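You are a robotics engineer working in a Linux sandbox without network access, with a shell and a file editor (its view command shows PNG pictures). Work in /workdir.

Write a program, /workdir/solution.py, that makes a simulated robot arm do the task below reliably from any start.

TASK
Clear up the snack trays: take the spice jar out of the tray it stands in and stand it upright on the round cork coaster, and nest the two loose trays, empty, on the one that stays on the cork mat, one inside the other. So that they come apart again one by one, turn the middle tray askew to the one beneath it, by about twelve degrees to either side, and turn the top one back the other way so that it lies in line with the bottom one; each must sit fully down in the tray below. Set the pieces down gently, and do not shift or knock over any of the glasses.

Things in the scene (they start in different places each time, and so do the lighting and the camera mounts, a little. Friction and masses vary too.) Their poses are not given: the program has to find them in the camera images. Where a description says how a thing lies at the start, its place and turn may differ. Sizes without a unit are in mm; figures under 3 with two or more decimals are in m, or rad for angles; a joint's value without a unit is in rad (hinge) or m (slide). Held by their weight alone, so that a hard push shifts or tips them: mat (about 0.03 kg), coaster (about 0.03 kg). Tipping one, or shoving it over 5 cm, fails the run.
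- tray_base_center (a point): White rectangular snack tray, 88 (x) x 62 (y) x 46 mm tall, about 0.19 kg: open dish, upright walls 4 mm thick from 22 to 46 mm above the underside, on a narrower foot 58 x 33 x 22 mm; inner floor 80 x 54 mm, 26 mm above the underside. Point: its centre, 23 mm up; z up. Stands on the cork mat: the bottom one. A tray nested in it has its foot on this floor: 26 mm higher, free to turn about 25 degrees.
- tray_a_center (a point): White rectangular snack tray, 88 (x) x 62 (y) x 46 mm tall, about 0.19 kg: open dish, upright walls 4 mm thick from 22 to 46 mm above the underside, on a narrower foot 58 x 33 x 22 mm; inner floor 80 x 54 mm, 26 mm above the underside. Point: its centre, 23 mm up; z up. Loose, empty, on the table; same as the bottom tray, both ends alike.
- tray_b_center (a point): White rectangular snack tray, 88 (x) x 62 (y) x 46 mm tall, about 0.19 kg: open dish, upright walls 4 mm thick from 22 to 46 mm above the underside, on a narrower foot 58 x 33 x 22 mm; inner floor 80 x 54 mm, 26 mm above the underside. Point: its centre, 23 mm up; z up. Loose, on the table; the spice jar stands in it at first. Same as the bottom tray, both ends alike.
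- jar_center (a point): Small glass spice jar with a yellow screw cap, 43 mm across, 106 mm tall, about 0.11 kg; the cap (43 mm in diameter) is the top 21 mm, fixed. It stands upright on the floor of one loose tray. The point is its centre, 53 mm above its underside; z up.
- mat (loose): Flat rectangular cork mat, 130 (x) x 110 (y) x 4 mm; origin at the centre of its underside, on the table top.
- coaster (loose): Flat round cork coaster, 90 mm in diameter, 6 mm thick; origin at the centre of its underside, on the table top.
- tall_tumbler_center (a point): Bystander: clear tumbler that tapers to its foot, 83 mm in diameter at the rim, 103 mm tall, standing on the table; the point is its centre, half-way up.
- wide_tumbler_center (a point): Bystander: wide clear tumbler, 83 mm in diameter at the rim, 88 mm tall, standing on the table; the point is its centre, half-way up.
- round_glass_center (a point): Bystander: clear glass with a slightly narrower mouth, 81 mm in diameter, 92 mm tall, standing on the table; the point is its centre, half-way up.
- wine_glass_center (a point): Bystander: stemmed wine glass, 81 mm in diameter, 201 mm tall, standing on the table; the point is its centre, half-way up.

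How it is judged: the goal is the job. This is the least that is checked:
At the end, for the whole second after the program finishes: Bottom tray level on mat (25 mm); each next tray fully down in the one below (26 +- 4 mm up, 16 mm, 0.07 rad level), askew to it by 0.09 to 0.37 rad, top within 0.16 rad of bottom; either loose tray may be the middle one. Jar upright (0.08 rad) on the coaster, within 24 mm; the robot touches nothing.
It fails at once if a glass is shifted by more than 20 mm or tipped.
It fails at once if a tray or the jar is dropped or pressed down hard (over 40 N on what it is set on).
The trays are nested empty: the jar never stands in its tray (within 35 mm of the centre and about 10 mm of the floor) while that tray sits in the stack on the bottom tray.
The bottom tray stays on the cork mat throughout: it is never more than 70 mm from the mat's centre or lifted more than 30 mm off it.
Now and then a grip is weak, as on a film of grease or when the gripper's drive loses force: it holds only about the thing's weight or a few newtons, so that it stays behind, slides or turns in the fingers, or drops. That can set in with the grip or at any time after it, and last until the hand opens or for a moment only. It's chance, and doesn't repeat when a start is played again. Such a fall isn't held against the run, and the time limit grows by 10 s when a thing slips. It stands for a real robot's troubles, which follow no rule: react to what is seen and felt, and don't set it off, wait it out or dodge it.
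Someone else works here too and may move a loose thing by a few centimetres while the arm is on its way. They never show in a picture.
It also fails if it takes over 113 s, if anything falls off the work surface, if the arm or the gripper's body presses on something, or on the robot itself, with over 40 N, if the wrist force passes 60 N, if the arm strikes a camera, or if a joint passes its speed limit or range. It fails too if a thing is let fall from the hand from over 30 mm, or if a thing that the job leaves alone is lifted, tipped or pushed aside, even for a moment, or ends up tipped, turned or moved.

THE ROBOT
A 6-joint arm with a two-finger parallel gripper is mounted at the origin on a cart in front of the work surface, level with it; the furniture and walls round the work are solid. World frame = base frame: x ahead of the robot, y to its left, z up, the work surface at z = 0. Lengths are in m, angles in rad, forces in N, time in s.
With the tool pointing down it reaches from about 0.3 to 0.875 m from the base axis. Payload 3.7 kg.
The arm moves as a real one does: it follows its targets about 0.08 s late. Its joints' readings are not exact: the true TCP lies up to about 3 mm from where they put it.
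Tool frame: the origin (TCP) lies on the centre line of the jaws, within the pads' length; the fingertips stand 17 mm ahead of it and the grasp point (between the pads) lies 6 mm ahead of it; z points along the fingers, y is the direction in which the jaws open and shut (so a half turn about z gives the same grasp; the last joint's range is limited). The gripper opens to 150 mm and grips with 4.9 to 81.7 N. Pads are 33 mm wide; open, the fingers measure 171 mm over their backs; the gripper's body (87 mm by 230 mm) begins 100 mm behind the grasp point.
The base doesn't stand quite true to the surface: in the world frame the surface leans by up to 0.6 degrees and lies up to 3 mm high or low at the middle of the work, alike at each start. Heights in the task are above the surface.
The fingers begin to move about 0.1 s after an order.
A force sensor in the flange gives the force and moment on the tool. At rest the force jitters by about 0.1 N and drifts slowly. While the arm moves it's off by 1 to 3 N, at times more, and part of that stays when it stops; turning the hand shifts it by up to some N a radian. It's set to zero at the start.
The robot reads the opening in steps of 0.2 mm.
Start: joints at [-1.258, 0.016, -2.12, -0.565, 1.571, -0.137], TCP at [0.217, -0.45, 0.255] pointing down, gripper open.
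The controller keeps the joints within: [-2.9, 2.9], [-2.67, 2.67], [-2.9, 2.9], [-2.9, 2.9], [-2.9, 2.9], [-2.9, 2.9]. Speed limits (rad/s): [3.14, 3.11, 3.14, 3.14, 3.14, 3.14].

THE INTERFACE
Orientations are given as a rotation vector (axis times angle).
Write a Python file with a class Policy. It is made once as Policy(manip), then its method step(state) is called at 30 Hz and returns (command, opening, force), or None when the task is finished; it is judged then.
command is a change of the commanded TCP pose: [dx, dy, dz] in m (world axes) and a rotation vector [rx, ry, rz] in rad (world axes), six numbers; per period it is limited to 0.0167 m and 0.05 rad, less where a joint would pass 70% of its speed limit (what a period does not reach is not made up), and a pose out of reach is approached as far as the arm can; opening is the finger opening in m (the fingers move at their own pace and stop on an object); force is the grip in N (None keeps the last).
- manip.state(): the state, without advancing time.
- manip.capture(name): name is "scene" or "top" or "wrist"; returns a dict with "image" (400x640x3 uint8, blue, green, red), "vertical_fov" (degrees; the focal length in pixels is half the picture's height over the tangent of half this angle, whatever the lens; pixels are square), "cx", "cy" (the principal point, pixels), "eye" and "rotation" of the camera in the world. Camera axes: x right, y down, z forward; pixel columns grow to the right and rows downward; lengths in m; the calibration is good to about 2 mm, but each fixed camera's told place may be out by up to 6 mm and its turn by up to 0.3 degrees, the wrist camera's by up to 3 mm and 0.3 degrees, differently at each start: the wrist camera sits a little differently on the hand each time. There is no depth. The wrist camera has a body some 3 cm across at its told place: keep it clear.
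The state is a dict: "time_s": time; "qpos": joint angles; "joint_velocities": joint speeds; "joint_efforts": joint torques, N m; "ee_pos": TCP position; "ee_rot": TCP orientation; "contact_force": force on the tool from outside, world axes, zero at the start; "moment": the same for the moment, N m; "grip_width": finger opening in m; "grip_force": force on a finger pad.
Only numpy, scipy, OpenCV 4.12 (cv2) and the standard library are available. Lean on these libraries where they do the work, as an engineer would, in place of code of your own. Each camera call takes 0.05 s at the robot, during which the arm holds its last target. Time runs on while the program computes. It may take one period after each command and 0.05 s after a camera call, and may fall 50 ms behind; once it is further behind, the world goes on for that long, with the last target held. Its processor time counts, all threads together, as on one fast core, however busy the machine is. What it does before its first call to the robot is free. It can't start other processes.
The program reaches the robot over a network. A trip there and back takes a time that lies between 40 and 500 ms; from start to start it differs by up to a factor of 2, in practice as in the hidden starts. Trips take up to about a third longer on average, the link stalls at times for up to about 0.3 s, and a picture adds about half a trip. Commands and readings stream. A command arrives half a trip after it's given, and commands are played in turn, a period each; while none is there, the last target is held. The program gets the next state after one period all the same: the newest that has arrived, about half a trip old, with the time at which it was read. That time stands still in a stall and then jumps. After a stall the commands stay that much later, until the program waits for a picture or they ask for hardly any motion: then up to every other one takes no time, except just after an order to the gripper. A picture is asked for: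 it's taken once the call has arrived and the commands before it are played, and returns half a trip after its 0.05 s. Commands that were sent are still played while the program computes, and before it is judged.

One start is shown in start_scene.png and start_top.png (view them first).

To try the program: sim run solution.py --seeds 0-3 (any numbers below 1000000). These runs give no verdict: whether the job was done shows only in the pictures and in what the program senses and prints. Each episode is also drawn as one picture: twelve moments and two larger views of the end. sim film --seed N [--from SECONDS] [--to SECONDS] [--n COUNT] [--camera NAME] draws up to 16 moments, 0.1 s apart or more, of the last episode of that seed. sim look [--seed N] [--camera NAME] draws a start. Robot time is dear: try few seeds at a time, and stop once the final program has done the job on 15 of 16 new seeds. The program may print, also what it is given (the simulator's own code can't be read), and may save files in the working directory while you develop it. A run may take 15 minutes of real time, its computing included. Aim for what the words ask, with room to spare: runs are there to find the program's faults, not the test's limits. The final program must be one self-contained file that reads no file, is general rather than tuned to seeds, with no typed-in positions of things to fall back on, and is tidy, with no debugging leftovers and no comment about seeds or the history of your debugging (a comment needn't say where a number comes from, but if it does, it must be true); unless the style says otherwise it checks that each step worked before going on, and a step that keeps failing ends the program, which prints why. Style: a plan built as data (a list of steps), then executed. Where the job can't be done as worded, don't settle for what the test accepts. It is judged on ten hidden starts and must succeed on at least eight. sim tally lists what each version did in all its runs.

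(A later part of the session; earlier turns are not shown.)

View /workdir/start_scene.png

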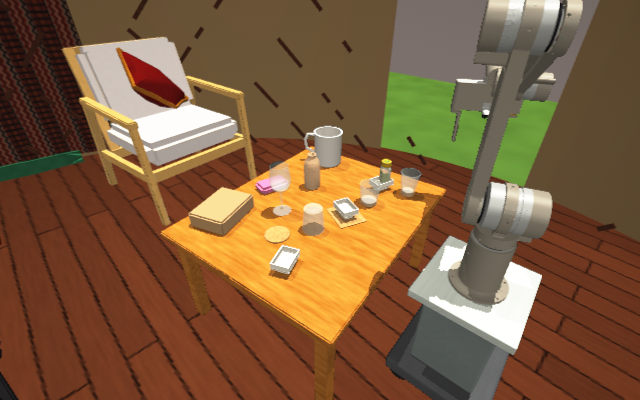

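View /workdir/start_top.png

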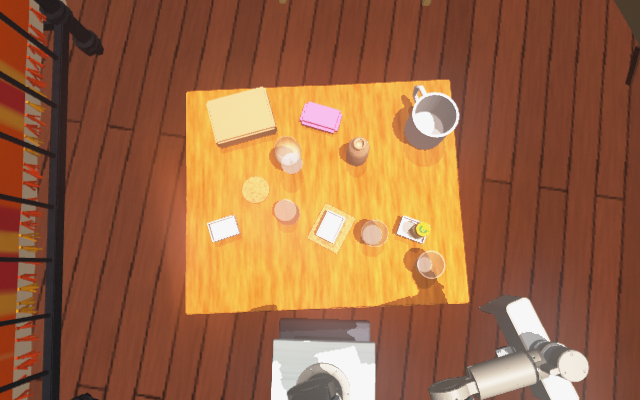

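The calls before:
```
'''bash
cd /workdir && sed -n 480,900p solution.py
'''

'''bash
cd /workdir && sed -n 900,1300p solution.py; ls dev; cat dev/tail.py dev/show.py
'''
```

```text
        return self.things[BOTTOM_TRAY].pos[2] - MAT_HEIGHT

    def others(self, *names):
        return [thing for name, thing in self.things.items() if name not in names] + self.tumblers

    def groups(self, *without):
        """Names of the things that move as one: the stack, and each other thing by itself."""
        return [self.stack] + [[name] for name in self.things if name not in (*self.stack, *without)]

    def distractions(self, names):
        """The things that could hide a group, or be mistaken for it."""
        lead = self.things[names[-1]]
        return [t for t in self.others(*names) if t.shape is lead.shape or t.top[2] > lead.top[2]]

    def catch_up(self, top, held=None):
        """Note things that have been moved, as far as the arm leaves them in view of the top camera."""
        labels, _ = ndimage.label(top.pale > 0.5)
        areas = np.bincount(labels.ravel())
        top.hidden = grow((areas[labels] > 3000) & (labels > 0), 3)
        offset = np.zeros(3) if self.offset is None else self.offset
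        top.eye = top.eye + offset
        for names in self.groups(held):
            things = [self.things[name] for name in names]
            lead = things[-1]
            if top.hidden[top.silhouette(things)].mean() > 0.1:
                continue
            turns = HALF_TURN if lead.shape is TRAY else (0.0,)
            found, score = top.match_near(things, lead.pos, 0.07, turns, self.distractions(names), 0.003)
            if score > 0.7 and distance(found[-1].pos, lead.pos) > 0.016:
                self.things.update(zip(names, found))

    def heights(self, *without):
        """Height of whatever stands on each cell of the grid."""
        heights = self.clutter.copy()
        for thing in self.others(*without):
            height = TUMBLER_HEIGHT if thing.shape is TUMBLER else thing.top[2]
            cells = self.grid.footprint([thing])
            heights[cells] = np.maximum(heights[cells], height)
        return heights

    def heights_with_slack(self, held):
        """The same, but with the trays widened by as much as someone might move them meanwhile."""
        heights = self.heights(held)
        for name, thing in self.things.items():
            if thing.shape is TRAY and name != held and distance(thing.pos, self.things[held].pos) > 0.04:
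                cells = grow(self.grid.footprint([thing]), 0.03 / CELL)
                heights[cells] = np.maximum(heights[cells], thing.top[2])
        return heights

    def tilted_hand_fits(self, raised, pos, rot):
        """Whether hand and wrist stay above the heights, and lean sideways or away from the base.

        Leaning towards the base would fold the forearm down onto the cart.
        """
        points = pos + rot.apply(HAND_POINTS)
        wrist = pos + rot.apply([0, 0, TIP_AHEAD - WRIST_HEIGHT])
        return (max(np.linalg.norm(pos[:2]), 0.42) < np.linalg.norm(wrist[:2]) < MAX_REACH
                and np.all(points[:, 2] > self.grid.sample(raised, points)))

    def free_spots(self, held, near):
        """Places on the bare table with room round them, the nearest first."""
        heights = self.heights(held)
        bare = (self.headroom(heights, 0.0, 0.0) <= CARRY_HEIGHT) & (heights == 0)
        bare &= ~self.grid.within(self.things[BOTTOM_TRAY].pos, 0.085)
        room = np.minimum(ndimage.distance_transform_edt(bare) * CELL, self.inland)[::4, ::4]
        spots = self.grid.position(4 * np.argwhere(room > min(0.06, 0.8 * room.max())))
        spots = spots[np.linalg.norm(spots, axis=1) > MIN_REACH]
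        spots = spots[np.linalg.norm(spots - near[:2], axis=1).argsort()]
        return np.c_[spots, np.full(len(spots), self.floor)]

    def clearance(self, heights, pos, yaw, opening):
        """Sideways gap between the hand, with its TCP at pos, and the nearest thing it could hit."""
        cells = np.argwhere(heights > 0)
        height = heights[heights > 0] - (pos[2] - TIP_AHEAD)
        local = (self.grid.position(cells) - pos[:2]) @ turn(yaw).as_matrix()[:2, :2]
        parts = [(0.0, (FINGER_HALF_WIDTH, opening / 2 + FINGER_THICKNESS), 0.0),
                 (0.0, BODY_HALF_SIZE, BODY_HEIGHT),
                 (CAMERA_AHEAD, (0.02, 0.02), CAMERA_HEIGHT)]
        gap = np.inf
        for ahead, half_size, underside in parts:
            beyond = np.abs(local[height > underside - 0.01] - [ahead, 0]) - half_size
            gaps = np.linalg.norm(np.maximum(beyond, 0), axis=1) + np.minimum(beyond.max(axis=1), 0)
            gap = min(gap, gaps.min(initial=np.inf))
        return gap

    def headroom(self, heights, radius, hang, margin=0.014):
        """Lowest safe TCP height over each cell, for a load of this radius that hangs this far below it."""
        def near(reach):
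            return cv2.dilate(heights, disc((reach + margin) / CELL))

        load = np.maximum(near(radius) + PASS_GAP, CARRY_HEIGHT) + hang
        body = near(np.hypot(*BODY_HALF_SIZE)) + PASS_GAP + TIP_AHEAD - BODY_HEIGHT
        return np.maximum(load, body)

    def route(self, heights, start, goal, radius, hang):
        """A path that keeps the load low, going round things rather than over them where it can."""
        reach = np.linalg.norm(self.grid.position(np.moveaxis(np.indices(self.grid.size), 0, -1)), axis=-1)
        cost = 1 + 8 * ramp(self.inland, 0.09, 0.02) + 30 * ramp(reach, MIN_REACH + 0.02, MIN_REACH)
        for margin in (0.014, 0.035):
            cost += 50 * (self.headroom(heights, radius, hang, margin) - hang - CARRY_HEIGHT)
        cost = cost[::2, ::2]
        nodes = np.arange(cost.size).reshape(cost.shape)
        links = []
        for step in ((0, 1), (1, 0), (1, 1), (1, -1), (1, 2), (2, 1), (1, -2), (2, -1)):
            a, b = nodes[2:-2, 2:-2].ravel(), np.roll(nodes, step, (0, 1))[2:-2, 2:-2].ravel()
            links.append((np.hypot(*step) * (cost.flat[a] + cost.flat[b]), a, b))
        weight, a, b = map(np.concatenate, zip(*links))
        first, node = (nodes[tuple(np.round(self.grid.index(p) / 2).astype(int))] for p in (goal, start))
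        _, parent = dijkstra(sparse.csr_matrix((weight, (a, b)), shape=(cost.size,) * 2), False, first, True)
        path = [start[:2]]
        while parent[node] not in (first, -9999):
            node = parent[node]
            path.append(self.grid.position(2 * np.array(np.unravel_index(node, cost.shape))))
        path = resample(np.array(path + [goal[:2]]), CELL)
        path[1:-1] = ndimage.gaussian_filter1d(path, 3, axis=0, mode="nearest")[1:-1]
        path = resample(path, CELL)

        needed = self.grid.sample(self.headroom(heights, radius, hang), path)
        needed[-1] = max(needed[-1], goal[2])
        needed = ndimage.maximum_filter1d(needed, 5)
        apart = np.abs(np.subtract.outer(np.arange(len(path)), np.arange(len(path)))) * CELL
        return np.c_[path, (needed - apart).max(axis=1)]


# ---------------------------------------------------------------- the arm

TRAVEL_SPEED, CARRY_SPEED, LIFT_SPEED = 0.4, 0.2, 0.14
TURN_SPEED, TILT_SPEED = 1.2, 0.7
WRIST_RANGE = 2.3
GRIP_FORCE = 13.0       # light enough that a load slides in the fingers before it is pressed down hard
TOUCH_FORCE, FIRM_FORCE = 2.3, 5.0


class Dropped(StepFailed):
    """The load has left the fingers."""


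def hand_rotation(yaw, pitch=0.0):
    """The hand pointing down, then leaning towards its camera's side by the pitch."""
    return Rotation.from_euler("ZYX", [yaw, pitch, np.pi])


class Arm:
    """Motion primitives. Each is a generator that yields one command per period."""

    def __init__(self, manip):
        self.manip = manip
        self.state = manip.state()
        self.opening = self.state["grip_width"]
        self.held_width = None
        self.body_row = 0
        self.last_held_at = None
        self.yaw = self.pitch = 0.0
        self.take_pose()

    def take_pose(self):
        """Count further moves from where the arm now rests."""
        self.pos = np.array(self.state["ee_pos"])
        self.rot = Rotation.from_rotvec(self.state["ee_rot"])
        ahead = self.rot.apply([1, 0, 0])
        self.yaw += wrap(np.arctan2(ahead[1], ahead[0]) - self.yaw)

    def command(self, pos):
        if self.held_width is not None:
            if self.state["grip_width"] < self.held_width - 0.006:
                raise Dropped("it slipped out of the fingers")
            if self.state["grip_force"] > 0.2:
                self.last_held_at = self.state["ee_pos"]
        rot = hand_rotation(self.yaw, self.pitch)
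        change = np.r_[pos - self.pos, (rot * self.rot.inv()).as_rotvec()]
        self.pos, self.rot = np.array(pos), rot
        yield change

    def wait(self, periods):
        for _ in range(periods):
            yield from self.command(self.pos)

    def follow(self, points, speed, yaw=None, pitch=None):
        """Pass smoothly through the points, turning evenly to the yaw and pitch."""
        path = np.vstack([self.pos, points])
        along = np.r_[0, np.cumsum(np.linalg.norm(np.diff(path, axis=0), axis=1) + 1e-9)]
        angles = [np.interp(along, along[[0, -1]], [now, now if goal is None else goal])
                  for now, goal in ((self.yaw, yaw), (self.pitch, pitch))]
        speeds = np.array([speed, speed, speed, TURN_SPEED, TILT_SPEED])
        poses = np.pad(resample(np.column_stack([path, *angles]), 1 / RATE, 1 / speeds), ((5, 5), (0, 0)), "edge")
        window = np.hanning(13)[1:-1]
        for pose in ndimage.convolve1d(poses, window / window.sum(), axis=0, mode="nearest")[1:]:
            self.yaw, self.pitch = pose[3:]
            yield from self.command(pose[:3])

    def rise(self, z, speed=LIFT_SPEED):
        if z > self.pos[2] + 0.001:
            yield from self.follow([np.r_[self.pos[:2], z]], speed)

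    def feel_down(self, z, careful):
        """Go down to z, slowly within the `careful` range of heights; returns whether something was felt.

        The target never leads the last reading by much, which bounds the push however late that is.
        """
        readings, felt = [], 0
        for _ in range(4):
            yield from self.wait(1)
            readings.append(self.state["contact_force"][2])
        deadline = self.state["time_s"] + 12
        while self.state["ee_pos"][2] > z + 0.001:
            if self.state["time_s"] > deadline:
                raise StepFailed("the arm does not go down")
            height, push = self.state["ee_pos"][2], self.state["contact_force"][2] - np.median(readings[-30:])
            felt = felt + 1 if push > TOUCH_FORCE else 0
            if felt >= 8 or (felt >= 2 and push > FIRM_FORCE):
                yield from self.command(np.r_[self.pos[:2], max(self.pos[2], height - 0.0005)])
                return True
            if felt:
                yield from self.wait(1)
                continue
            readings.append(self.state["contact_force"][2])
            lead = 0.0035 if careful[0] < self.pos[2] < careful[1] else 0.008
            target = max(z, self.pos[2] - lead / 8, height - lead)
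            yield from self.command(np.r_[self.pos[:2], min(target, self.pos[2])])
        return False

    def open(self, opening):
        self.held_width, self.opening = None, opening
        for _ in range(75):
            if abs(self.state["grip_width"] - opening) < 0.003:
                return
            yield from self.wait(1)
        raise StepFailed("the fingers do not open")

    def grip(self, width):
        """Shut the fingers on something of about this width."""
        start, self.opening = self.state["grip_width"], 0.0
        widths = {}
        for _ in range(75):
            yield from self.wait(1)
            widths[self.state["time_s"]] = self.state["grip_width"]
            recent = list(widths.values())[-5:]
            if len(recent) == 5 and recent[0] < start - 0.002 and np.ptp(recent) < 0.0005:
                break
        if abs(self.state["grip_width"] - width) > 0.005:
            raise StepFailed(f"the fingers closed to {1000 * self.state['grip_width']:.0f} mm")
        self.held_width, self.last_held_at = self.state["grip_width"], self.pos

    def look(self):
        """A wrist picture taken at rest, with the hand masked out."""
        yield from self.wait(5)
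        view = View(self.manip.capture("wrist"))
        self.state = self.manip.state()
        self.take_pose()

        def part(y_range, heights):
            corners = [(x, y, TIP_AHEAD - h) for x in (-0.015, 0.013) for y in y_range for h in heights]
            return view.project(self.pos + self.rot.apply(corners))

        inner = self.state["grip_width"] / 2
        finger, slide = np.array([inner, inner + FINGER_THICKNESS]), np.array([inner + 0.005, 0.115])
        fingers = [part(side * span, heights) for side in (1, -1)
                   for span, heights in ((finger, (0, BODY_HEIGHT)), (slide, (0.1, 0.14)))]
        view.hidden = grow(fill(view.size, fingers), 5)

        # The hand's body fills the picture below the last row in which the table has shown between the fingers.
        middle = view.size[1] // 2
        shows = np.median(view.pale[:, middle - 15:middle + 25], axis=1) < 0.4
        self.body_row = max(self.body_row, np.flatnonzero(shows).max(initial=0))
        view.hidden[self.body_row - 2:] = True
        return view

    def to_hand(self, thing):
        return thing.moved(-self.pos).moved(0, turn(-self.yaw))

    def to_world(self, thing):
        return thing.moved(self.pos, turn(self.yaw))


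def straight_yaw(pos):
    """The hand yaw at which the last joint stands near the middle of its range."""
    return np.arctan2(pos[1], pos[0]) - 0.15


def yaw_nearest(pos, yaw):
    return np.clip(yaw, straight_yaw(pos) - WRIST_RANGE, straight_yaw(pos) + WRIST_RANGE)


def in_reach(pos):
    """The point, pushed outwards if it lies too near the base."""
    return np.r_[pos[:2] * max(1.0, MIN_REACH / np.linalg.norm(pos[:2])), pos[2]]


def behind(pos, yaw, back):
    """The point that lies `back` behind pos for a hand at this yaw."""
    return in_reach(pos - turn(yaw).apply([back, 0, 0]))


def yaw_choices(pos, yaw, period):
    """The hand yaws equal to this one, up to the period, that the last joint allows at pos."""
    straight = straight_yaw(pos)
    count = int(np.pi / period) + 1
    choices = straight + wrap(yaw - straight, period) + period * np.arange(-count, count + 1)
    return choices[np.abs(choices - straight) < WRIST_RANGE]


# ---------------------------------------------------------------- the job

@dataclass(frozen=True)
class Handling:
    """How one kind of thing is gripped, and how its destination is looked at."""
    grip_height: float      # of the TCP above the thing's underside
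    radius: float           # swept by thing and fingers as the hand turns
    grips: tuple            # (hand yaw relative to the thing, width, cost) of each way to grip it
    shifts: tuple           # how far off its centre it may be gripped, along the pads
    symmetry: float
    view_back: float        # how far short of the destination the hand stops to see past its load
    view_above: float       # and how high above the destination the load then is


HANDLING = {
    TRAY: Handling(grip_height=0.028 + TIP_AHEAD, radius=0.056, symmetry=np.pi, view_back=0.091, view_above=0.046,
                   grips=((0.0, TRAY_WIDTH, 0.0), (np.pi / 2, TRAY_LENGTH, 0.01)),
                   shifts=(0.0, 0.007, -0.007, 0.014, -0.014)),
    CAP: Handling(grip_height=0.086 + TIP_AHEAD, radius=0.04, symmetry=np.radians(15), view_back=0.0, view_above=0.024,
                  grips=((0.0, 2 * JAR_RADIUS, 0.0),), shifts=(0.0,)),
}
GRIP_PLAY, RELEASE_PLAY = 0.024, 0.016      # extra opening before gripping and on letting go
ENOUGH_CLEARANCE = 0.03
TILTING_HEIGHT = 0.29       # where the hand, and a jar in it, can turn any way above everything
SIDE_GRIP_ALONG, SIDE_GRIP_OFF_AXIS = 0.066, 0.009      # of the TCP on a fallen jar: from its foot and its axis
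SWIVELS = np.radians([0, 30, -30, 60, -60, 90, -90, 105, -105])
TRIES = 5


@dataclass(frozen=True)
class Grip:
    yaw: float
    width: float
    back: float             # of the TCP behind the thing's centre
    clearance: float


@dataclass(frozen=True)
class Step:
    """Set one thing on another; a tray is turned by one of `turns` from the bottom tray."""
    thing: str
    onto: str
    turns: tuple = ()


def make_plan():
    return [Step(JAR, COASTER_NAME),
            Step(EMPTY_TRAY, BOTTOM_TRAY, (SKEW, -SKEW)),
            Step(JAR_TRAY, EMPTY_TRAY, (0.0,))]


class Policy:
    def __init__(self, manip):
        self.manip = manip
        self.arm = Arm(manip)
        self.table = None
        self.load = None        # the held thing, in the hand's level frame
        self.searches = 0       # how often the thing in work has been sought since it went astray
        self.commands = self.run()

    def step(self, state):
        self.arm.state = state
        command = next(self.commands, None)
        return None if command is None else (command, self.arm.opening, GRIP_FORCE)

    def say(self, text):
        print(f"{self.arm.state['time_s']:5.1f} s  {text}")

    def run(self):
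        plan = make_plan()
        try:
            self.table = Table(View(self.manip.capture("top")))
            for step in plan:
                yield from self.execute(step)
            self.table.catch_up(View(self.manip.capture("top")))
            for step in plan:
                if step.thing not in self.table.stack and not self.assess(step)[0]:
                    self.searches = 1
                    yield from self.execute(step)
            self.say("done")
        except StepFailed as error:
            self.say(f"gave up: {error}")

    def execute(self, step):
        title = f"{step.thing} onto {step.onto}"
        for _ in range(TRIES):
            try:
                yield from self.seek(step)
                if not self.assess(step)[0]:
                    yield from self.pick(step)
                    yield from self.place(step)
                    yield from self.inspect(step)
                good, report = self.assess(step)
                if not good:
                    raise StepFailed(report)
            except StepFailed as error:
                self.say(f"{title} failed: {error}")
                yield from self.recover(step, isinstance(error, Dropped))
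                continue
            self.say(f"{title}: {report}")
            if step.turns:
                self.table.stack.append(step.thing)
            return
        raise StepFailed(f"{title} failed {TRIES} times")

    # -- seeing

    def locate(self, view, names, radius, levels=None):
        """Find the named things, as one rigid group, near where they were; returns how far they moved."""
        table = self.table
        things = [table.things[name] for name in names]
        lead, ignore = things[-1], table.distractions(names)
        found, support = view.find(things, radius, levels or [lead.pos[2]], ignore)
        if levels and lead.shape is TRAY and support < 0.85:
            found, support = view.fit(found, ignore, height_slack=0.02, tilt_slack=0.2, reaches=(14, 9, 5, 3))
        if support < (0.6 if lead.shape is TRAY else 0.4):
            raise StepFailed(f"the {names[-1]} is not where it was expected")
        if not levels:
            table.align(lead, found[-1])
        table.things.update(zip(names, found))
```

```text
        table.things.update(zip(names, found))
        return distance(found[-1].pos, lead.pos)

    def see_load(self, view, step):
        """Measure how the load lies in the fingers."""
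        expected = self.arm.to_world(self.load)
        alike = [t for t in self.table.others(step.thing) if t.shape is expected.shape]
        (found,), support = view.fit([expected], alike, height_slack=0.01, reaches=(14, 6, 3))
        if support < 0.6 and expected.shape is TRAY:
            (found,), support = view.fit([expected], alike, 0.01, tilt_slack=0.2, reaches=(20, 12, 6, 3))
        if support < 0.5 or found.tilt > 0.15:
            raise StepFailed("it has turned in the fingers")
        return self.arm.to_hand(found.moved(min(expected.pos[2] - found.pos[2], 0) * UP))

    def seat(self, step):
        """Where the underside of the thing is to rest."""
        base = self.table.things[step.onto]
        return base.pos + (TRAY_FLOOR if base.shape is TRAY else COASTER_HEIGHT) * UP

    def assess(self, step):
        """Whether the thing, as last seen, is where the step wants it, and a report."""
        thing, seat = self.table.things[step.thing], self.seat(step)
        off, high = distance(thing.pos, seat), thing.pos[2] - seat[2]
        report = f"{1000 * off:.1f} mm off centre, {1000 * high:+.1f} mm in height"
        if not step.turns:
            return off < 0.015 and abs(high) < 0.015, report
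        skew = wrap(thing.yaw - self.table.things[BOTTOM_TRAY].yaw, np.pi)
        turned = min(abs(skew - wanted) for wanted in step.turns) < 0.05
        report += f", {np.degrees(skew):+.1f} degrees to the bottom tray"
        return off < 0.008 and abs(high) < 0.009 and thing.tilt < 0.1 and turned, report

    # -- choosing

    def best_release(self, step, heights, grip_turn, width):
        """The merit, hand yaw and turn from the bottom tray of the best way to set the thing down."""
        table = self.table
        handling = HANDLING[table.things[step.thing].shape]
        pos = self.seat(step) + handling.grip_height * UP
        headroom = table.headroom(heights, handling.radius, 0.0)
        options = []
        for skew in step.turns or (0.0,):
            for yaw in yaw_choices(pos, table.things[BOTTOM_TRAY].yaw + skew + grip_turn, handling.symmetry):
                gap = table.clearance(heights, pos, yaw, width + RELEASE_PLAY)
                stop = [behind(pos, yaw, handling.view_back)]
                awkward = (0.05 * table.grid.sample(headroom, stop)[0]
                           + 0.01 * ramp(table.grid.sample(table.inland, stop)[0], 0.06, 0.0))
                options.append((min(gap, ENOUGH_CLEARANCE) - awkward - 0.001 * abs(yaw - self.arm.yaw), yaw, skew))
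        return max(options)

    def best_grip(self, step):
        """The grip that leaves the hand most room, here and at the destination."""
        thing = self.table.things[step.thing]
        handling = HANDLING[thing.shape]
        there = self.table.heights(step.thing, *self.table.stack)
        on_stack = step.turns and distance(thing.pos, self.seat(step)) < 0.03
        here = there if on_stack else self.table.heights(step.thing)
        options = []
        for grip_turn, width, cost in handling.grips:
            merit = self.best_release(step, there, grip_turn, width)[0] - cost if step.turns else 0.0
            for yaw in yaw_choices(thing.pos, thing.yaw + grip_turn, handling.symmetry):
                for back in handling.shifts:
                    pos = thing.pos + turn(yaw).apply([-back, 0, handling.grip_height])
                    gap = self.table.clearance(here, pos, yaw, width + GRIP_PLAY)
                    room = min(gap, ENOUGH_CLEARANCE) + 4 * min(gap - 0.008, 0) - abs(back)
                    options.append((merit + room - 0.001 * abs(yaw - self.arm.yaw), Grip(yaw, width, back, gap)))
        return max(options, key=lambda option: option[0])[1]

    # -- doing

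    def travel(self, goal, yaw):
        """Take the empty hand to the goal, or as near above it as lets it pass over everything."""
        arm, table = self.arm, self.table
        headroom = table.headroom(table.heights(), arm.opening / 2 + 0.02, TIP_AHEAD + 0.01)
        line = np.array([in_reach(point) for point in np.linspace(arm.pos, goal, 100)])
        needed = table.grid.sample(headroom, line)
        goal = np.r_[goal[:2], max(goal[2], needed[-10:].max())]
        z = max(needed.max(), goal[2])
        yield from arm.rise(needed[:10].max(), TRAVEL_SPEED)
        line[:, 2] = np.linspace(max(z, arm.pos[2]), z, len(line))
        yield from arm.follow([*line, goal], TRAVEL_SPEED, yaw)

    def look_at(self, name, yaw, height=0.1):
        """A wrist picture from nearly straight above a thing."""
        yield from self.travel(behind(self.table.things[name].top + height * UP, yaw, 0.05), yaw)
        return (yield from self.arm.look())

    def seek(self, step):
        """Find the thing with the wrist camera; the longer it has been astray, the wider the search."""
        table, name = self.table, step.thing
        grip = self.best_grip(step)
        self.arm.opening = grip.width + GRIP_PLAY
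        view = yield from self.look_at(name, grip.yaw, 0.1 + 0.05 * min(self.searches, 3))
        radius, last_seen = 0.08 + 0.04 * self.searches, table.things[name].pos
        if not self.searches:
            if self.locate(view, [name], radius) > 0.02:
                self.say(f"the {name} has been moved")
        elif step.turns:
            base = table.things[step.onto]
            on_base = [base.pos[2] + TRAY_FLOOR, base.top[2]] if distance(base.pos, last_seen) < 0.12 else []
            self.locate(view, [name], radius, [table.floor, *on_base])
        else:
            upright = [thing for thing in table.others(name) if thing.shape is not COASTER]
            fallen = view.find_fallen_jar(np.r_[last_seen[:2], table.floor], radius, upright)
            if fallen:
                self.say("the jar has fallen over")
                yield from self.stand_up(fallen)
                view = yield from self.look_at(name, yaw_nearest(table.things[name].pos, self.arm.yaw))
            self.locate(view, [name], radius, [table.floor + TRAY_FLOOR / 2])      # on the table or in its tray
        self.searches = 0
        if not step.turns:
            self.level_jar(view)

    def level_jar(self, view):
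        """The cap is too small to give its own height well; that follows from what the jar stands on."""
        table = self.table
        level = table.floor
        for name, rise in ((JAR_TRAY, TRAY_FLOOR), (COASTER_NAME, COASTER_HEIGHT)):
            if distance(table.things[JAR].pos, table.things[name].pos) < 0.08 and name not in table.stack:
                self.locate(view, [name], 0.08)
                if distance(table.things[JAR].pos, table.things[name].pos) < 0.04:
                    level = table.things[name].pos[2] + rise
        self.locate(view, [JAR], 0.02, [level])

    def pick(self, step):
        arm, table, name = self.arm, self.table, step.thing
        for _ in range(3):
            # Look again from just above it, in case it was moved meanwhile.
            thing, grip = table.things[name], self.best_grip(step)
            if grip.clearance < -0.008:
                raise StepFailed("there is no room for the hand")
            arm.opening = grip.width + GRIP_PLAY
            brink = thing.hull()[:, 2].max() + TIP_AHEAD
            above = behind(np.r_[thing.top[:2], brink + 0.012], grip.yaw, grip.back)
            yield from self.travel(above, grip.yaw)
            tight = grip.clearance < 0.005
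            careful = (-np.inf, TALLEST - BODY_HEIGHT + TIP_AHEAD) if tight else (brink - 0.005, brink + 0.005)
            yield from arm.follow([np.r_[above[:2], max(above[2], careful[1])]], CARRY_SPEED)
            if tight and (yield from arm.feel_down(above[2], careful)):
                raise StepFailed("the hand met something on the way down")
            view = yield from arm.look()
            shift = self.locate(view, [name], 0.06, [thing.pos[2]] if thing.tilt > 0.01 else None)
            swing = wrap(table.things[name].yaw - thing.yaw, np.pi)
            if shift < 0.006 and abs(swing) < 0.1:
                break
            self.say(f"the {name} has been moved")
            yield from self.seek(step)
        else:
            raise StepFailed("it does not stay put")

        thing, yaw = table.things[name], grip.yaw + swing
        goal = behind(thing.pos + thing.rot.apply(HANDLING[thing.shape].grip_height * UP), yaw, grip.back)
        yield from arm.open(grip.width + GRIP_PLAY)
        yield from arm.follow([np.r_[goal[:2], arm.pos[2] - 0.004]], LIFT_SPEED, yaw)
        if (yield from arm.feel_down(goal[2], careful)):
            raise StepFailed("the fingers met something on the way down")
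        yield from arm.grip(grip.width)
        self.load = arm.to_hand(thing)

    def carry(self, step, goal, yaw):
        arm, table = self.arm, self.table
        radius = max(HANDLING[self.load.shape].radius, arm.held_width / 2 + FINGER_THICKNESS + 0.003)
        radius += abs(self.load.pos[0])
        table.things[step.thing] = arm.to_world(self.load)
        path = table.route(table.heights_with_slack(step.thing), arm.pos, goal, radius, -self.load.pos[2])
        yield from arm.rise(path[0, 2])
        yield from arm.follow(path, CARRY_SPEED, yaw)

    def place(self, step):
        arm, table = self.arm, self.table
        handling = HANDLING[self.load.shape]
        bases = table.stack if step.turns else [step.onto]
        table.catch_up(View(self.manip.capture("top")), step.thing)

        for _ in range(4):
            # Stop where the camera sees the destination past the load, and measure both in one picture.
            _, yaw, skew = self.best_release(step, table.heights(step.thing, *bases), -self.load.yaw, arm.held_width)
            stop = table.things[step.onto].top + (handling.view_above - self.load.pos[2]) * UP
            yield from self.carry(step, behind(stop, yaw, handling.view_back + self.load.pos[0]), yaw)
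            view = yield from arm.look()
            table.things[step.thing] = arm.to_world(self.load)
            if self.locate(view, bases, 0.07) > 0.02:
                self.say(f"the {step.onto} has been moved")
                continue
            self.load = self.see_load(view, step)

            if step.turns:
                yaw += wrap(table.things[BOTTOM_TRAY].yaw + skew - self.load.yaw - yaw, np.pi)
            seated = self.seat(step) - turn(yaw).apply(self.load.pos)
            above = np.r_[seated[:2], table.things[step.onto].top[2] + 0.014 - self.load.pos[2]]
            yield from arm.follow([np.r_[above[:2], max(arm.pos[2] - 0.015, above[2])], above], CARRY_SPEED, yaw)

            lowest = min(seated[2], self.seat(step)[2] + handling.grip_height) - 0.008
            yield from arm.feel_down(lowest, careful=(-np.inf, seated[2] + 0.006))
            high = arm.state["ee_pos"][2] - seated[2]
            if high < 0.011:
                break
            self.say(f"the {step.thing} touched down {1000 * high:.0f} mm too high")
        else:
            raise StepFailed(f"it does not go down on the {step.onto}")
        yield from self.release(step, self.seat(step)[2])

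    def release(self, step, level):
        placed = self.arm.to_world(self.load)
        self.table.things[step.thing] = Thing(placed.shape, np.r_[placed.pos[:2], level], turn(placed.yaw))
        self.load = None
        yield from self.arm.open(self.arm.held_width + RELEASE_PLAY)

    def inspect(self, step):
        """Measure the thing where it was set down."""
        table = self.table
        view = yield from self.look_at(step.thing, self.arm.yaw)
        if step.turns:
            found, support = view.fit([table.things[step.thing]], table.distractions([step.thing]), height_slack=0.01)
            if support < 0.7:
                raise StepFailed("it does not lie as it was set down")
            table.things[step.thing] = found[0]
        else:
            self.locate(view, [step.thing], 0.06)
            self.locate(view, [step.onto], 0.06)

    # -- recovering

    def set_aside(self, step):
        """Put the load down on the nearest free patch of the table."""
        arm = self.arm
        spot = self.table.free_spots(step.thing, arm.pos)[0]
        seated = spot[2] + HANDLING[self.load.shape].grip_height
        self.load = self.load.moved(-0.015 * UP)        # it may hang lower than it did
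        yield from self.carry(step, spot, yaw_nearest(spot, arm.yaw))
        yield from arm.feel_down(seated - 0.008, careful=(-np.inf, seated + 0.006))
        yield from self.release(step, spot[2])

    def lower_to(self, pos, yaw, pitch, beyond):
        """Turn the hand high up, then bring it straight down to pos, or until it feels something just beyond."""
        arm = self.arm
        yield from arm.rise(TILTING_HEIGHT, 0.3)
        yield from arm.follow([np.r_[pos[:2], TILTING_HEIGHT]], 0.3, yaw, pitch)
        yield from arm.follow([pos + 0.02 * UP], 0.25)
        yield from arm.wait(8)
        yield from arm.feel_down(pos[2] - beyond, careful=(-np.inf, pos[2] + 0.006))

    def transfer_jar(self, start, end, spot):
        """Grip the fallen jar in one hand pose and let go of it in another."""
        opening = 2 * JAR_RADIUS + GRIP_PLAY
        yield from self.arm.open(opening)
        yield from self.lower_to(*start, beyond=0.0)
        yield from self.arm.grip(2 * JAR_RADIUS)
        yield from self.lower_to(*end, beyond=0.012)
        self.table.things[JAR] = Thing(CAP, spot)
        yield from self.arm.open(opening)

    def leaning_grip(self, jar, raised):
        """The hand pose that grips the fallen jar leaning towards its cap, or None if there is no room."""
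        pos = jar.pos + jar.rot.apply([SIDE_GRIP_ALONG - JAR_HEIGHT / 2, 0, JAR_RADIUS + SIDE_GRIP_OFF_AXIS])
        yaw = straight_yaw(pos) + wrap(jar.yaw - straight_yaw(pos), np.pi)
        pitch = np.sign(np.cos(yaw - jar.yaw)) * np.pi / 4
        return (pos, yaw, pitch) if self.table.tilted_hand_fits(raised, pos, hand_rotation(yaw, pitch)) else None

    def move_into_the_open(self, jar, raised):
        """Lay the fallen jar where a leaning hand has room; returns it there."""
        table, heights = self.table, self.table.heights(JAR)
        yaw = straight_yaw(jar.pos) + wrap(jar.yaw - straight_yaw(jar.pos), np.pi)
        grips = [jar.pos + turn(yaw).apply([along, 0, JAR_RADIUS + 0.004])
                 for along in (0.0, 0.015, -0.015, 0.03, -0.03)]
        gaps = [table.clearance(heights, pos, yaw, 2 * JAR_RADIUS + GRIP_PLAY) for pos in grips]
        if max(gaps) < -0.004:
            raise StepFailed("there is no room to grip the fallen jar")
        start = grips[np.argmax(np.minimum(gaps, 0.01))]
        for spot in table.free_spots(JAR, jar.pos):
            for new_yaw in straight_yaw(spot) + SWIVELS:
                laid = jar.moved(spot - jar.pos, turn(new_yaw - yaw), jar.pos)
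                end = spot + turn(new_yaw - yaw).apply(start - jar.pos)
                if self.leaning_grip(laid, raised) and table.clearance(heights, end, new_yaw, 0.1) > 0.03:
                    yield from self.transfer_jar((start, yaw, 0.0), (end, new_yaw, 0.0), spot)
                    return laid
        raise StepFailed("there is no room to lay the jar")

    def stand_up(self, jar):
        """Grip the fallen jar with the hand leaning one way, and stand it with the hand leaning the other."""
        table = self.table
        table.things[JAR] = Thing(CAP, jar.pos)
        raised = cv2.dilate(table.heights(JAR), disc(0.015 / CELL))
        raised[raised > 0] += 0.008
        if not self.leaning_grip(jar, raised):
            jar = yield from self.move_into_the_open(jar, raised)
        start = self.leaning_grip(jar, raised)
        pitch = -start[2]
        for spot in (table.things[COASTER_NAME].top, *table.free_spots(JAR, jar.pos)):
            for yaw in straight_yaw(spot) + SWIVELS:
                end = spot + turn(yaw).apply([np.sign(pitch) * SIDE_GRIP_OFF_AXIS, 0, SIDE_GRIP_ALONG])
                if table.tilted_hand_fits(raised, end, hand_rotation(yaw, pitch)):
                    yield from self.transfer_jar(start, (end, yaw, pitch), spot)
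                    yield from self.straighten()
                    return
        raise StepFailed("there is no room to stand the jar up")

    def straighten(self):
        if self.arm.pitch:
            yield from self.arm.rise(TILTING_HEIGHT, 0.25)
            yield from self.arm.follow([self.arm.pos], TRAVEL_SPEED, pitch=0.0)
            self.arm.pitch = 0.0

    def recover(self, step, dropped):
        """Get the hand empty and clear, and note where to look for the thing."""
        arm, table = self.arm, self.table
        if self.load is not None and not dropped:
            try:
                yield from self.set_aside(step)
            except StepFailed as error:
                self.say(f"setting the {step.thing} aside failed: {error}")
                dropped = isinstance(error, Dropped)
        if arm.held_width is not None:
            thing = table.things[step.thing]
            landed = (arm.last_held_at + arm.state["ee_pos"]) / 2
            table.things[step.thing] = Thing(thing.shape, np.r_[landed[:2], table.floor], turn(thing.yaw))
        self.load, arm.held_width = None, None
        if arm.opening == 0.0 and not dropped:
            yield from arm.open(arm.state["grip_width"] + RELEASE_PLAY)
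        self.searches += 1
        yield from arm.rise(min(arm.pos[2] + 0.06, TILTING_HEIGHT))
        yield from self.straighten()
calib.py
calib2.py
dbg.py
dbg_drop.py
go.sh
inj.sh
inject.py
part1.py
part2.py
probe.py
scan.py
show.py
t1.py
t10.py
t11.py
t2.py
t3.py
t4.py
t5.py
t6.py
t7.py
t8.py
t9.py
tail.py
tr.py
v1.py
v2.py
v3.py


import pickle as _pk, time as _tm, os as _os
_L = dict(states=[], shots=[], finds=[])
_step, _init, _fit, _vinit = Policy.step, Policy.__init__, View.fit, View.__init__
def _vi(self, shot):
    _vinit(self, shot); self.idx = len(_L['shots']); _L['shots'].append(dict(shot, t=_L['states'][-1][0]['time_s'] if _L['states'] else 0))
View.__init__ = _vi
def _f(self, things, ignore=(), *a, **k):
    r = _fit(self, things, ignore, *a, **k)
    t = r[0][-1]
    _L['shots'][self.idx]['hidden'] = np.packbits(self.hidden)
    _L['finds'].append((self.idx, [self.project(x.outline(self.eye)[0]) for x in r[0]], r[1]))
    if self.eye[2] < 1 and VERB: print(f"      #{self.idx} {t.shape.colour} {np.round(t.pos*1000,1)} yaw {np.degrees(t.yaw):.1f} tilt {np.degrees(t.tilt):.1f} sup {r[1]:.2f}")
    return r
View.fit = _f
VERB = True; np.set_printoptions(suppress=True)
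def _s(self, state):
    r = None
    try:
        r = _step(self, state)
    finally:
        _L['states'].append((state, self.arm.pos.copy(), self.arm.opening, 0))
        if r is None:
            n = f"data/log_{int(_tm.time()*1000)%10**8}.pkl"; _pk.dump(_L, open(n, 'wb')); print(n)
    return r
Policy.step = _s
import sys,pickle,cv2,numpy as np
L=pickle.load(open(sys.argv[1],'rb')); sel=[int(a) for a in sys.argv[2:]] or [i for i,s in enumerate(L['shots']) if s['eye'][2]<1]
ims=[]
for i in sel:
    s=L['shots'][i]; im=s['image'].copy()
    if 'hidden' in s:
        h=np.unpackbits(s['hidden']).reshape(400,640); cv2.drawContours(im,cv2.findContours(h,cv2.RETR_LIST,cv2.CHAIN_APPROX_NONE)[0],-1,(255,128,0),1)
    for k,os,sup in L['finds']:
        if k==i:
            for o in os:
                for p in o[::2]: cv2.circle(im,tuple(np.round(p*8).astype(int)),8,(0,0,255),-1,cv2.LINE_AA,3)
    cv2.putText(im,f"{i} t={s['t']:.1f}",(110,20),0,.6,(255,255,255),2); ims.append(im[:360,100:540] if len(sel)>6 else im)
n=4 if len(sel)>6 else 3
while len(ims)%n: ims.append(ims[0]*0)
cv2.imwrite('m.png',np.vstack([np.hstack(ims[i:i+n]) for i in range(0,len(ims),n)]))
```

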